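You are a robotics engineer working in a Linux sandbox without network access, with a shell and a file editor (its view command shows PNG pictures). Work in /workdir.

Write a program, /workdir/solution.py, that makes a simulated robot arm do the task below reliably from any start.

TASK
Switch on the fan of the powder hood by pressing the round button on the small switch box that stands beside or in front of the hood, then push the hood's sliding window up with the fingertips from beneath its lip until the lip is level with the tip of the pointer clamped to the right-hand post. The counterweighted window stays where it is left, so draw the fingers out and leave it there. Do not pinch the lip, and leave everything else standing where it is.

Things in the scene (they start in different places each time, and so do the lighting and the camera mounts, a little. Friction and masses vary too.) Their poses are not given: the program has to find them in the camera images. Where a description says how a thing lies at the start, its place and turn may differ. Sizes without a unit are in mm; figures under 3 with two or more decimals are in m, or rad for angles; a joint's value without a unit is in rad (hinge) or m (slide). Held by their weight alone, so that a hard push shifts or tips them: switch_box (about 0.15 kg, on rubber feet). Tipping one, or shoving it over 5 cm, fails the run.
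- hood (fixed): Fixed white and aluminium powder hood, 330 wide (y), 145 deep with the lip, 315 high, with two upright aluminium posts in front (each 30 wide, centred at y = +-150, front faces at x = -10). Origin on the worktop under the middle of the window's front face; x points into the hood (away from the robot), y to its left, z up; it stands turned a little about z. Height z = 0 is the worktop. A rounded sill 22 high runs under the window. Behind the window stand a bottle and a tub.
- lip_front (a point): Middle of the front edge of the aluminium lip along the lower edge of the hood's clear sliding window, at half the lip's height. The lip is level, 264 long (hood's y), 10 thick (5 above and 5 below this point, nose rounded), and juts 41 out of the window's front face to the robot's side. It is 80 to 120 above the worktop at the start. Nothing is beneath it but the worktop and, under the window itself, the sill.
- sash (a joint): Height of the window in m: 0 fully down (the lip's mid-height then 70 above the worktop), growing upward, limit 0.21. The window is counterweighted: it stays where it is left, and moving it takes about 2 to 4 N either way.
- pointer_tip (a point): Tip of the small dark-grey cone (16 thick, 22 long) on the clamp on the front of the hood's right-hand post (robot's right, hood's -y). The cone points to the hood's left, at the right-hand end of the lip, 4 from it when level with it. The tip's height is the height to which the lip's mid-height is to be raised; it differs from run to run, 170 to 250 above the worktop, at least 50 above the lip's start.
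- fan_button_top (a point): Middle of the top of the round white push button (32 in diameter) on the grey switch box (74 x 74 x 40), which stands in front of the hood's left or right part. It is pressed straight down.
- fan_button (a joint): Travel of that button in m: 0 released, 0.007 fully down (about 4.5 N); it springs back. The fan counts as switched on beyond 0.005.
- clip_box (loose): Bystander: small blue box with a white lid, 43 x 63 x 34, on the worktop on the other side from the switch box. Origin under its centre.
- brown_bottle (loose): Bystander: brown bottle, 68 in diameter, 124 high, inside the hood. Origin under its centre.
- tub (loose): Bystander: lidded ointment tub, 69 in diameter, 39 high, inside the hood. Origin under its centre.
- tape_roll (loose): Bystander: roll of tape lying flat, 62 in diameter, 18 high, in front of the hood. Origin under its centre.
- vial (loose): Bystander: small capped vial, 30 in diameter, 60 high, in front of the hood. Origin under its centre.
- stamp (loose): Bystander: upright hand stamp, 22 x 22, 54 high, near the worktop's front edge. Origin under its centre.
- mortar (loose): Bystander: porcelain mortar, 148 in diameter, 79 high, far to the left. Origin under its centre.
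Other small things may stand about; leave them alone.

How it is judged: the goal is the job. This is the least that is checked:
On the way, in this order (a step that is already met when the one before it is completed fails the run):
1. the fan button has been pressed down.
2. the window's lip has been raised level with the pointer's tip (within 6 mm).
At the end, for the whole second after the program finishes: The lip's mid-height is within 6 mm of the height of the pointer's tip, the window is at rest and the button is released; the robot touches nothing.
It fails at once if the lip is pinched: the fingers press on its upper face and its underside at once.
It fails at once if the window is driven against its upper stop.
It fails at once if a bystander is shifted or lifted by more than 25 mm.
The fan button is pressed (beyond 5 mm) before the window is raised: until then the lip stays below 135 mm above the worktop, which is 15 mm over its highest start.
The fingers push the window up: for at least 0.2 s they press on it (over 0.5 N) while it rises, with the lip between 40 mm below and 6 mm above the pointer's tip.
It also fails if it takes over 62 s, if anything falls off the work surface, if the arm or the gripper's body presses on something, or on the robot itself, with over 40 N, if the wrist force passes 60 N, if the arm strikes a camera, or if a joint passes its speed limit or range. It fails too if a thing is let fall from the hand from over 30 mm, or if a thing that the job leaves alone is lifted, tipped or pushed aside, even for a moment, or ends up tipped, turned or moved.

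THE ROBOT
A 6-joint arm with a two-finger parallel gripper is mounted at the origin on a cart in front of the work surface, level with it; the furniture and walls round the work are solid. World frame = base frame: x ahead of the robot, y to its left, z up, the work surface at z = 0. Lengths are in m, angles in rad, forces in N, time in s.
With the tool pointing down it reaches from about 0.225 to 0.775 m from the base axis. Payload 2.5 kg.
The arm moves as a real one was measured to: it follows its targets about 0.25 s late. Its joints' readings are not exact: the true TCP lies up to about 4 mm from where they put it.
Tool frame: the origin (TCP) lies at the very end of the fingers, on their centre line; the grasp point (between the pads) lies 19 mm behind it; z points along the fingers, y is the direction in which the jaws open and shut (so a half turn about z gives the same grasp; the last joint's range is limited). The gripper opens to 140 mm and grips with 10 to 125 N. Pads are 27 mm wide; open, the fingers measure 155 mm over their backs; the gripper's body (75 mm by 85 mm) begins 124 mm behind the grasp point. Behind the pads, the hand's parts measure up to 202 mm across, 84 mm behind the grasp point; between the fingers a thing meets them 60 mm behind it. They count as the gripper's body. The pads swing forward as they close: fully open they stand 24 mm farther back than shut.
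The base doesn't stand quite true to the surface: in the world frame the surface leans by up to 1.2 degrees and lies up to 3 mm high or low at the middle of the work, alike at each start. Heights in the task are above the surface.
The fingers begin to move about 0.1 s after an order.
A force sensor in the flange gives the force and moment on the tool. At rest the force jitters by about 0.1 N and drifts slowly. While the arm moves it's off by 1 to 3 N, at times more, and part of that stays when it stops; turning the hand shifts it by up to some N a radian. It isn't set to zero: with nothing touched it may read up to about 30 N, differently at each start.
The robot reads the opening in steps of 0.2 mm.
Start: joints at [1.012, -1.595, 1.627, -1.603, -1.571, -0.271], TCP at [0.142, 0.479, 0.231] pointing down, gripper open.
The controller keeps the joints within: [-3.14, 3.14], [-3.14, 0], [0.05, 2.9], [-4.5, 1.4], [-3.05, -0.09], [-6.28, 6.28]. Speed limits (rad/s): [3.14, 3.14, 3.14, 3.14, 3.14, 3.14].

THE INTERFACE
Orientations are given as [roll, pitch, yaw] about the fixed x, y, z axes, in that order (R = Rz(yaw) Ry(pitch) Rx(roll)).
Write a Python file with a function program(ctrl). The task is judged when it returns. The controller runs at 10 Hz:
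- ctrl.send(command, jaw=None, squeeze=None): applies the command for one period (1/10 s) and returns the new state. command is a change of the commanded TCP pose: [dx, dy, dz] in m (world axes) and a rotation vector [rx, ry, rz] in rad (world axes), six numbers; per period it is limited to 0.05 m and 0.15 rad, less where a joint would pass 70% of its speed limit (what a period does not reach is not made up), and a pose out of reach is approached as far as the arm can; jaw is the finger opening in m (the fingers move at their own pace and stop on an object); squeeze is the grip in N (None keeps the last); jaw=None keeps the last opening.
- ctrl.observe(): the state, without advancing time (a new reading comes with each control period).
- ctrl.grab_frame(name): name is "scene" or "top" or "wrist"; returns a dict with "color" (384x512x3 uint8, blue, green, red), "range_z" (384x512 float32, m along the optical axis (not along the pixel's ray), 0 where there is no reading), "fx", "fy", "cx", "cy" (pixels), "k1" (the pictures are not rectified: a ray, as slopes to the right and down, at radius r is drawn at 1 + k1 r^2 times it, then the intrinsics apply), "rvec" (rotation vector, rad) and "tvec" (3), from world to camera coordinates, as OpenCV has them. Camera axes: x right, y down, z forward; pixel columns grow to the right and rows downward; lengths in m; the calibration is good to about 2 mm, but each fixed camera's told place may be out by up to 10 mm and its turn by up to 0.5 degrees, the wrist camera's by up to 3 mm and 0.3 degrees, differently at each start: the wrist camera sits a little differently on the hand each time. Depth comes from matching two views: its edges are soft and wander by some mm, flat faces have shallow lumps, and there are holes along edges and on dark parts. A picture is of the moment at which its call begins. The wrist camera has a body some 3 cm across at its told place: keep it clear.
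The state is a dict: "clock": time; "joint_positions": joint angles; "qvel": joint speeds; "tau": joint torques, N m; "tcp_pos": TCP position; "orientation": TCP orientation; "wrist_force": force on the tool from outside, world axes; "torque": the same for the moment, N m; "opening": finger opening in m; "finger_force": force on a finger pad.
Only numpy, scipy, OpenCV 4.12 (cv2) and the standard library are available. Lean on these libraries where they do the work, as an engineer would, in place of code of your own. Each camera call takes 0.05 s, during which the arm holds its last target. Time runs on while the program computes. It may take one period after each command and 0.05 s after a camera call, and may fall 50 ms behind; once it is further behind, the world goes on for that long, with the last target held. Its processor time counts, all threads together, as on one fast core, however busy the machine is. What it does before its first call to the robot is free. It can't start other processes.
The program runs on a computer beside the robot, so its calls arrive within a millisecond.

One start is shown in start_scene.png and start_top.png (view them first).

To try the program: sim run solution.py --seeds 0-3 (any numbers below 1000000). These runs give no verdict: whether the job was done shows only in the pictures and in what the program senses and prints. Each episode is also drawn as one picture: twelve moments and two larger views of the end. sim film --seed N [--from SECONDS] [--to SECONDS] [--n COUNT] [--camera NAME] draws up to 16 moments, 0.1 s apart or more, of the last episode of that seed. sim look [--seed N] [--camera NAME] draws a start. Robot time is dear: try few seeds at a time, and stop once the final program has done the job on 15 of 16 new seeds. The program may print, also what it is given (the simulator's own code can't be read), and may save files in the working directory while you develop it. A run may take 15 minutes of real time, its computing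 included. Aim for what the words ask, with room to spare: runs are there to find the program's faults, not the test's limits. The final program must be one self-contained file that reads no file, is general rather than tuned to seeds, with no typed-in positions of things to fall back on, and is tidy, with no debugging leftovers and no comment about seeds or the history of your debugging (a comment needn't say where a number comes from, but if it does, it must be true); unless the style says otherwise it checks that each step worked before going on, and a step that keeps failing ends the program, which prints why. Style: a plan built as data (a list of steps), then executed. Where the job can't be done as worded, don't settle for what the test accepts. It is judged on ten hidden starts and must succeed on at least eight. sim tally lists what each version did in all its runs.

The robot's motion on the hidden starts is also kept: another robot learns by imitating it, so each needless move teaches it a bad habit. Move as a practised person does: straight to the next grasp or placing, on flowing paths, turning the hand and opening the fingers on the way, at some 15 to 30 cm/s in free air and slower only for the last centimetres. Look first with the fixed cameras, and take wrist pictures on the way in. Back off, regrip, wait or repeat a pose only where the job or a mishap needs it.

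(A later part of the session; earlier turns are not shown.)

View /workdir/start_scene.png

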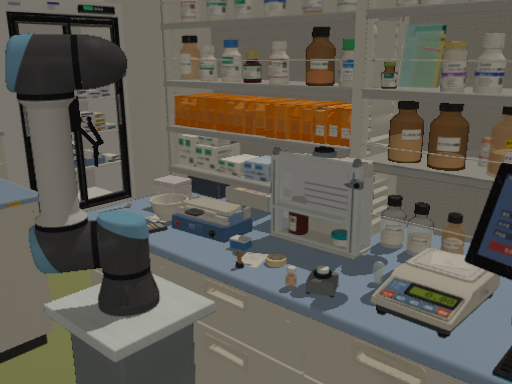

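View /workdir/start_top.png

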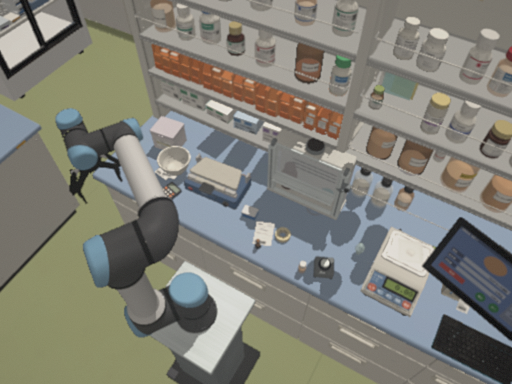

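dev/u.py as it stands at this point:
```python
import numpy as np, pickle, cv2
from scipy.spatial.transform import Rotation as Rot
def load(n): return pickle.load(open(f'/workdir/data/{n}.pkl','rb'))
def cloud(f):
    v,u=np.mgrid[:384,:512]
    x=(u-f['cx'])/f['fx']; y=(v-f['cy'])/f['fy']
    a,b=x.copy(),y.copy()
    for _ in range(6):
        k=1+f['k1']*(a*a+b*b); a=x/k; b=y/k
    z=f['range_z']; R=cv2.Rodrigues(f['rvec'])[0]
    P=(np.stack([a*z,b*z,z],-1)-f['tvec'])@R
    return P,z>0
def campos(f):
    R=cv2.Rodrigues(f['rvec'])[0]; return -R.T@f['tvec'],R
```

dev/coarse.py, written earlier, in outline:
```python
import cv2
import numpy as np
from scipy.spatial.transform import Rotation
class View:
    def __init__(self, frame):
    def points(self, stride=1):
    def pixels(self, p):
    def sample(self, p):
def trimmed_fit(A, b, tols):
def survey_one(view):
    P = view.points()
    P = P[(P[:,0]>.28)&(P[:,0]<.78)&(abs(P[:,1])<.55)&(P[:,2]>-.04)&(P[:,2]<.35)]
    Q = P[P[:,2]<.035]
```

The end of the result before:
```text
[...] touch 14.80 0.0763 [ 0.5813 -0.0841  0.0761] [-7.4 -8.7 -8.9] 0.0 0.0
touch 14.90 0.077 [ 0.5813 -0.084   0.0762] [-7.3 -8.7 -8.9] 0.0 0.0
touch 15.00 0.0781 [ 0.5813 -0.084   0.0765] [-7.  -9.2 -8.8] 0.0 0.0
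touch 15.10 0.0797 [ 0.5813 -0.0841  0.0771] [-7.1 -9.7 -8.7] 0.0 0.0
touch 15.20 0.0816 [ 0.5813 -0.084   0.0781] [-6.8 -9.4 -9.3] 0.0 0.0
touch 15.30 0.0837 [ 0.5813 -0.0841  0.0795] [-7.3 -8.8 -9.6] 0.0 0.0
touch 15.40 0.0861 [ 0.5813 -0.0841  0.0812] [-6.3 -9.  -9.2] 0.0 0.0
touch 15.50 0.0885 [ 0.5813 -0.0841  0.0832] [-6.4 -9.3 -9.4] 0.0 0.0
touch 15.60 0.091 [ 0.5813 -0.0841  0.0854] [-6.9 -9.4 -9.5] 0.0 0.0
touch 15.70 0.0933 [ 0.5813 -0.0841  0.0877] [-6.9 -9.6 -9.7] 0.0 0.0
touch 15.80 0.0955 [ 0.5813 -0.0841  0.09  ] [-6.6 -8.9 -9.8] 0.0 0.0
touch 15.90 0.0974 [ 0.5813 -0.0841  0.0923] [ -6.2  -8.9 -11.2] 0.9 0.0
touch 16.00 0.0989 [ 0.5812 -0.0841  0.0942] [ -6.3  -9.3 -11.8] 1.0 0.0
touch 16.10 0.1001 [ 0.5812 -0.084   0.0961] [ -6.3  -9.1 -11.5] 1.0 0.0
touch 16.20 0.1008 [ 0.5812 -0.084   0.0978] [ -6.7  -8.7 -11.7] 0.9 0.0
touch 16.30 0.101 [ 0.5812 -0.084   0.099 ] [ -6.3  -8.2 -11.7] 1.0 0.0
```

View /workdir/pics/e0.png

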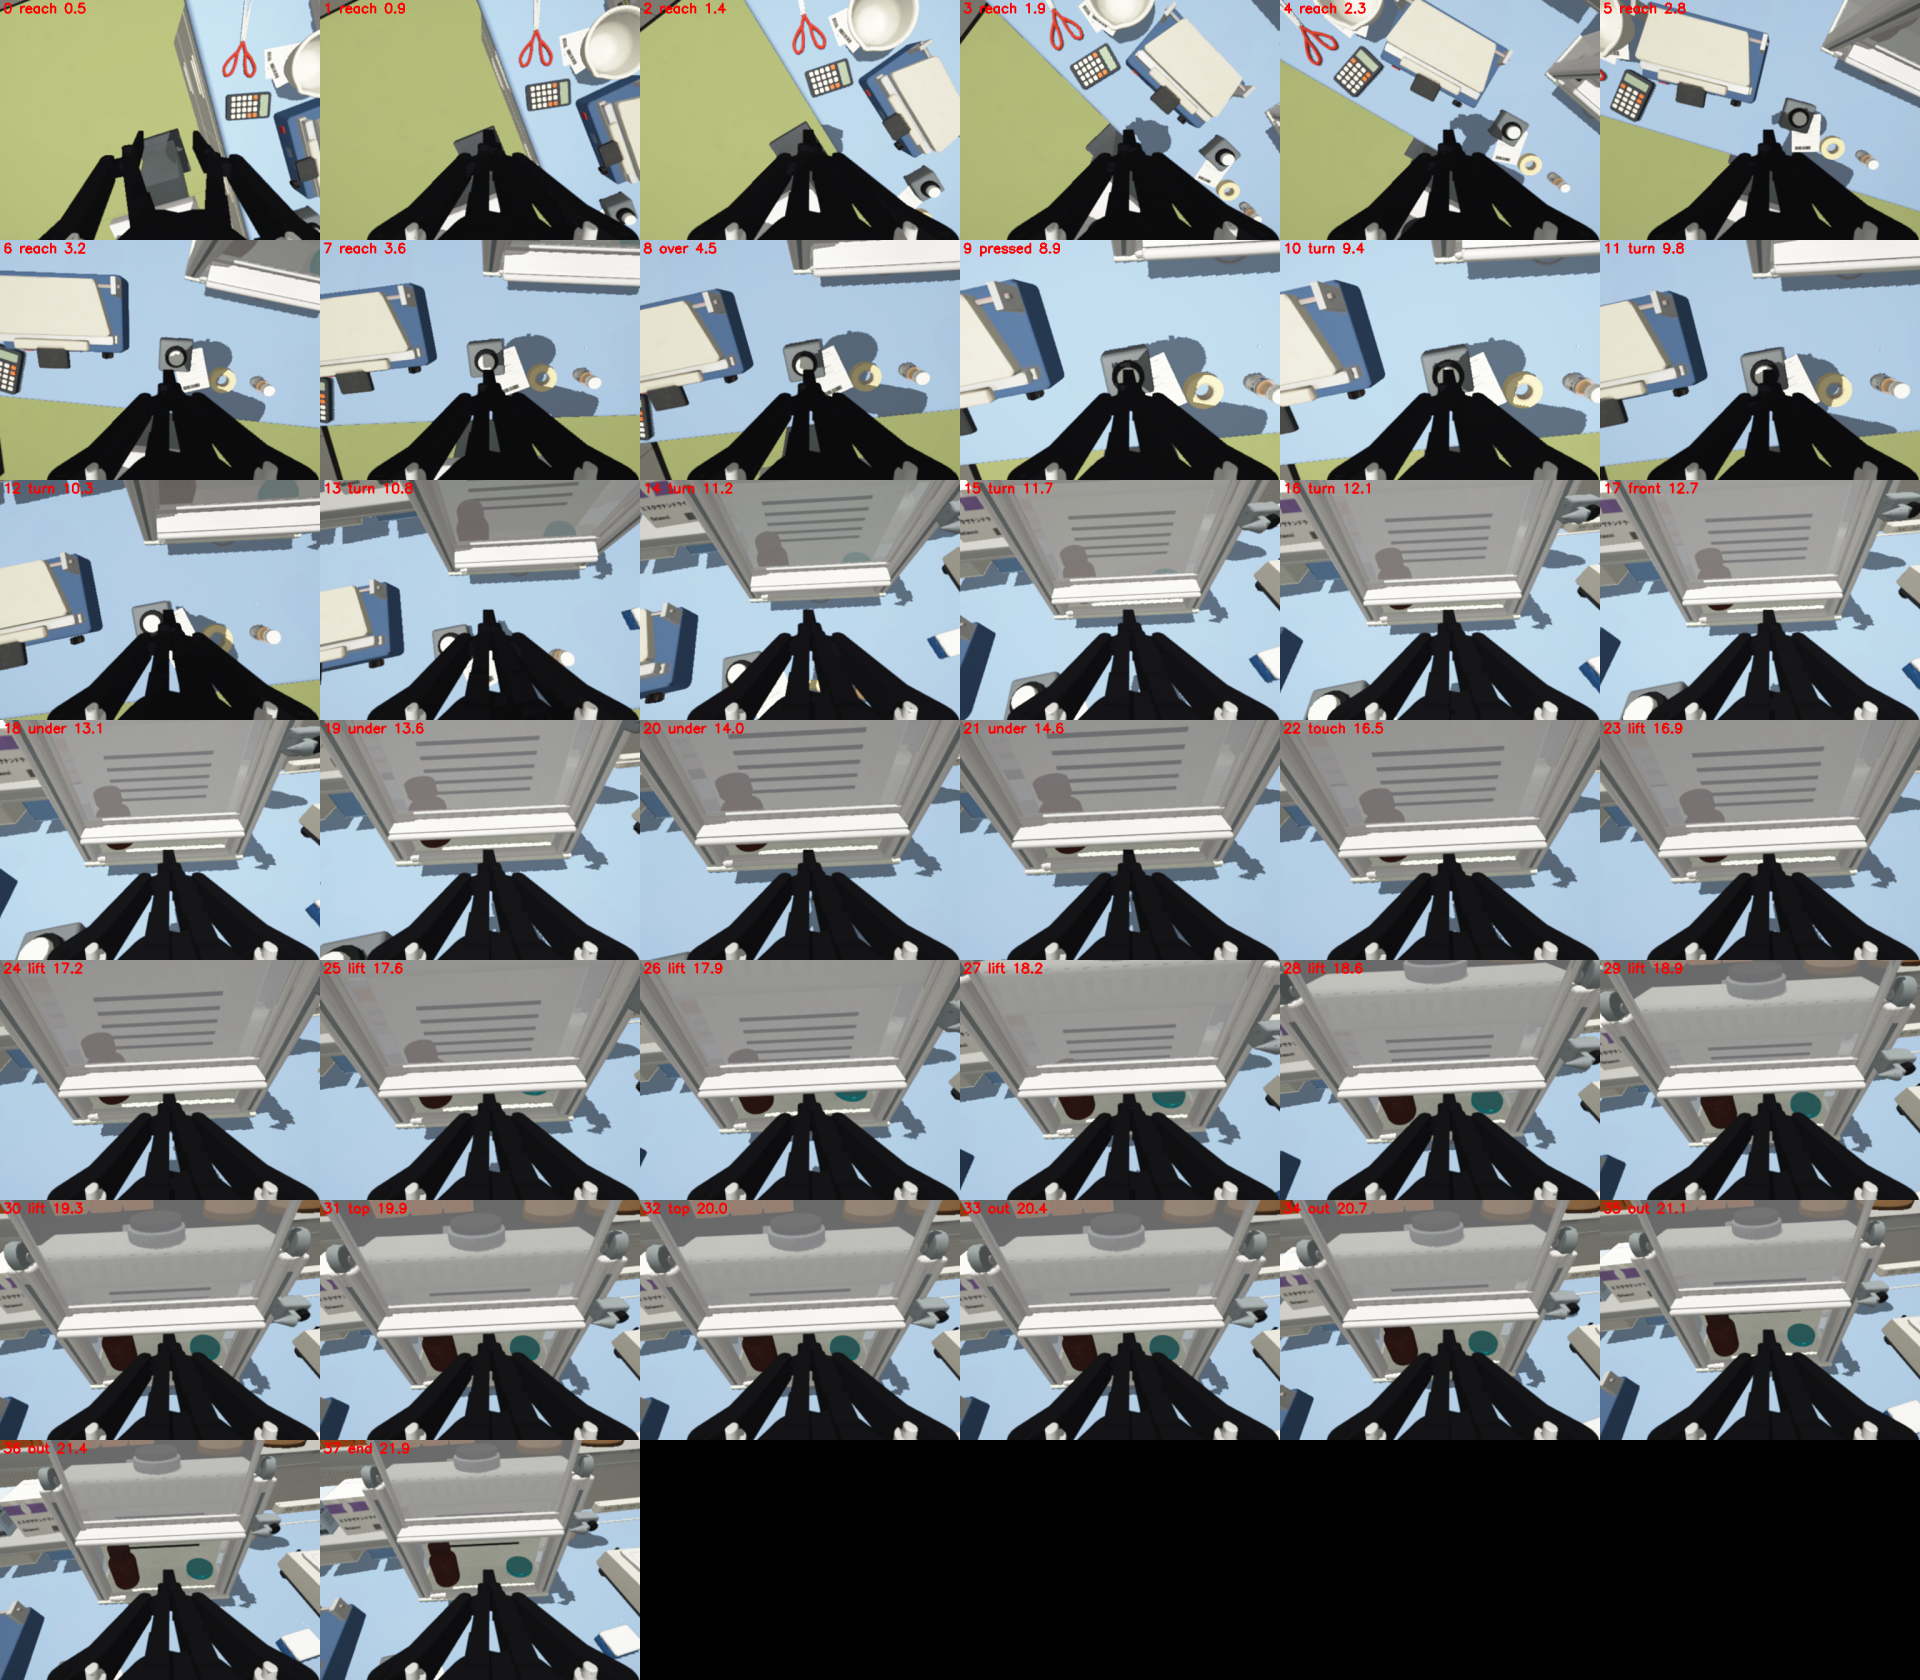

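```bash
cd /workdir; cat > dev/v6.py <<'E'
import sys; sys.path.insert(0,'dev')
from u import *
from coarse import *
rows=[]
for n in ['e0','e1']:
    L=load(n); o,yaw,c,z0,lip,ptr,dx=L['est']; Rz=Rotation.from_euler('z',yaw)
    r1=[];r2=[]
    for k in [15,28,31,37]:
        f=L['f'][k][2]; v=View(f); u=v.pixels(o+Rz.apply([-.03,-.14,ptr+z0])).astype(int)
        u=np.clip(u,[50,40],[462,344])
        sl=np.s_[u[1]-40:u[1]+40,u[0]-50:u[0]+45]
        r1.append(cv2.resize(f['color'][sl],None,fx=5,fy=5,interpolation=0))
        z=f['range_z'][sl]; m=np.median(z[35:45,45:55])
        r2.append(cv2.resize(cv2.applyColorMap(np.clip((z-m+.04)/.1*255,0,255).astype(np.uint8),cv2.COLORMAP_TURBO),None,fx=5,fy=5,interpolation=0))
    rows+=[np.hstack(r1),np.hstack(r2)]
cv2.imwrite('pics/a.png',np.vstack(rows))
E
python3 dev/v6.py
```

View /workdir/pics/a.png

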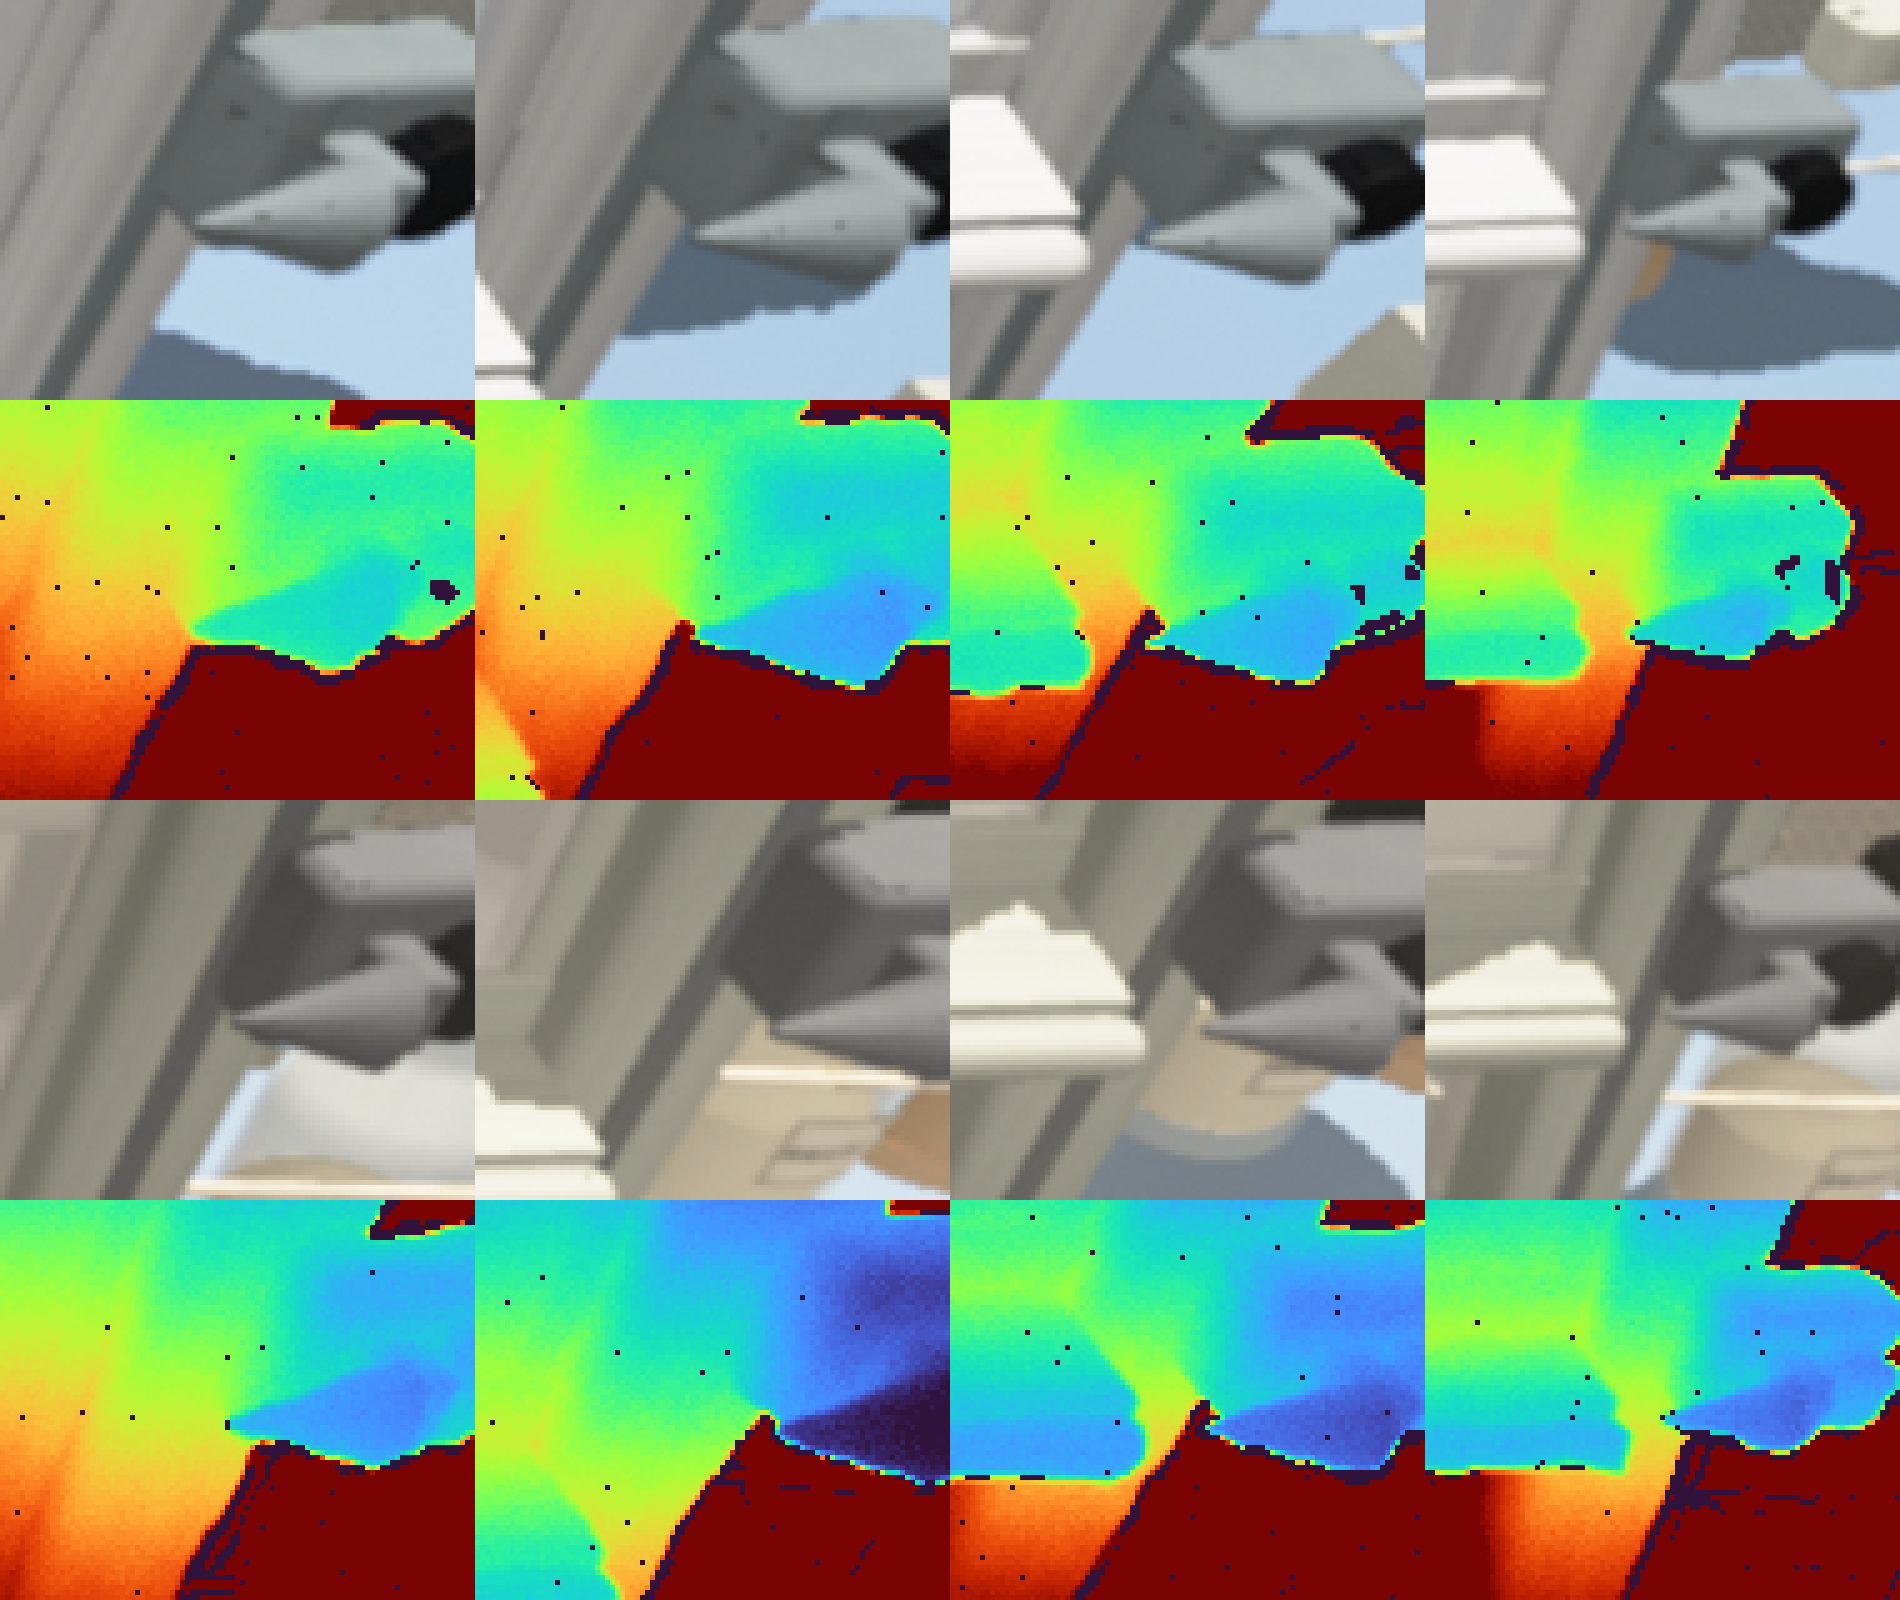

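```bash
cd /workdir; cat > dev/v7.py <<'E'
import sys; sys.path.insert(0,'dev')
from u import *
from coarse import *
np.set_printoptions(precision=4,suppress=True,linewidth=160)
rows=[]
S=5000
def plot(sets,a,b,a0,b0,w=.09,h=.075,flip=False):
    im=np.full((int(h*S),int(w*S),3),255,np.uint8)
    for g in np.arange(-.3,.3,.01):
        u=int((g-a0)*S); u=im.shape[1]-u if flip else u
        cv2.line(im,(u,0),(u,999),(220,220,220)); cv2.line(im,(0,int((b0+h-g)*S)),(999,int((b0+h-g)*S)),(220,220,220))
        cv2.putText(im,'%d'%round(g*1000),(u,12),0,.35,(0,0,0)); cv2.putText(im,'%d'%round(g*1000),(0,int((b0+h-g)*S)),0,.35,(0,0,0))
    for P,c in sets:
        for p in P:
            u=int((p[a]-a0)*S); u=im.shape[1]-u if flip else u
            cv2.circle(im,(u,int((b0+h-p[b])*S)),1,c,-1)
    return im
for n in ['e0','e1']:
    L=load(n); o,yaw,c,z0,lip,ptr,dx=L['est']
    Rz=Rotation.from_rotvec([c[1],-c[0],0])*Rotation.from_euler('z',yaw)
    for k in [31,37]:
        v=View(L['f'][k][2]); H=Rz.inv().apply(v.points()-o-[0,0,z0])
        F=H[(abs(H[:,0])<.012)&(abs(H[:,1])<.1)&(H[:,2]>ptr+.03)&(H[:,2]<ptr+.15)]
        cf,kp=trimmed_fit(np.c_[F[:,1:],np.ones(len(F))],F[:,0],(.005,.003,.002)); print(cf,kp.mean(),np.std(np.c_[F[:,1:],np.ones(len(F))]@cf-F[:,0]))
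        H[:,0]-=cf[0]*H[:,1]+cf[1]*(ptr+.05)+cf[2]
        H=H[(H[:,0]>-.07)&(H[:,0]<.02)&(abs(H[:,2]-ptr)<.04)]
        N=H[(H[:,0]<-.03)&(H[:,1]>0.03)]; H[:,1]-=np.percentile(N[:,1],99.5)-.132
        lp=H[(H[:,1]>-.125)&(H[:,1]<-.09)]; cone=H[(H[:,1]<-.135)&(H[:,1]>-.156)]; ll=H[(H[:,1]<.125)&(H[:,1]>.09)]
        R=H[H[:,1]<-.11]
        rows.append(np.hstack([plot([(ll,(0,180,0)),(lp,(255,0,0)),(cone,(0,0,255))],0,2,-.07,ptr-.04),
          plot([(R[R[:,0]<-.031],(0,0,0))],1,2,-.2,ptr-.04,flip=True),plot([(R[abs(R[:,2]-ptr)<.015],(0,0,0))],1,0,-.2,-.065,flip=True)]))
cv2.imwrite('pics/a.png',np.vstack(rows))
E
python3 dev/v7.py
```

View /workdir/pics/a.png

```text
[-0.03    0.0019 -0.0027] 0.9947457264449252 0.0007018758845216775
[-0.0304  0.0014 -0.0028] 0.9895405799020257 0.0007890047718890794
[0.0003 0.0009 0.0009] 0.9944853381926295 0.0007052220534442094
[ 0.0006 -0.0003  0.0004] 0.9884915014164306 0.0007889027812255874
```

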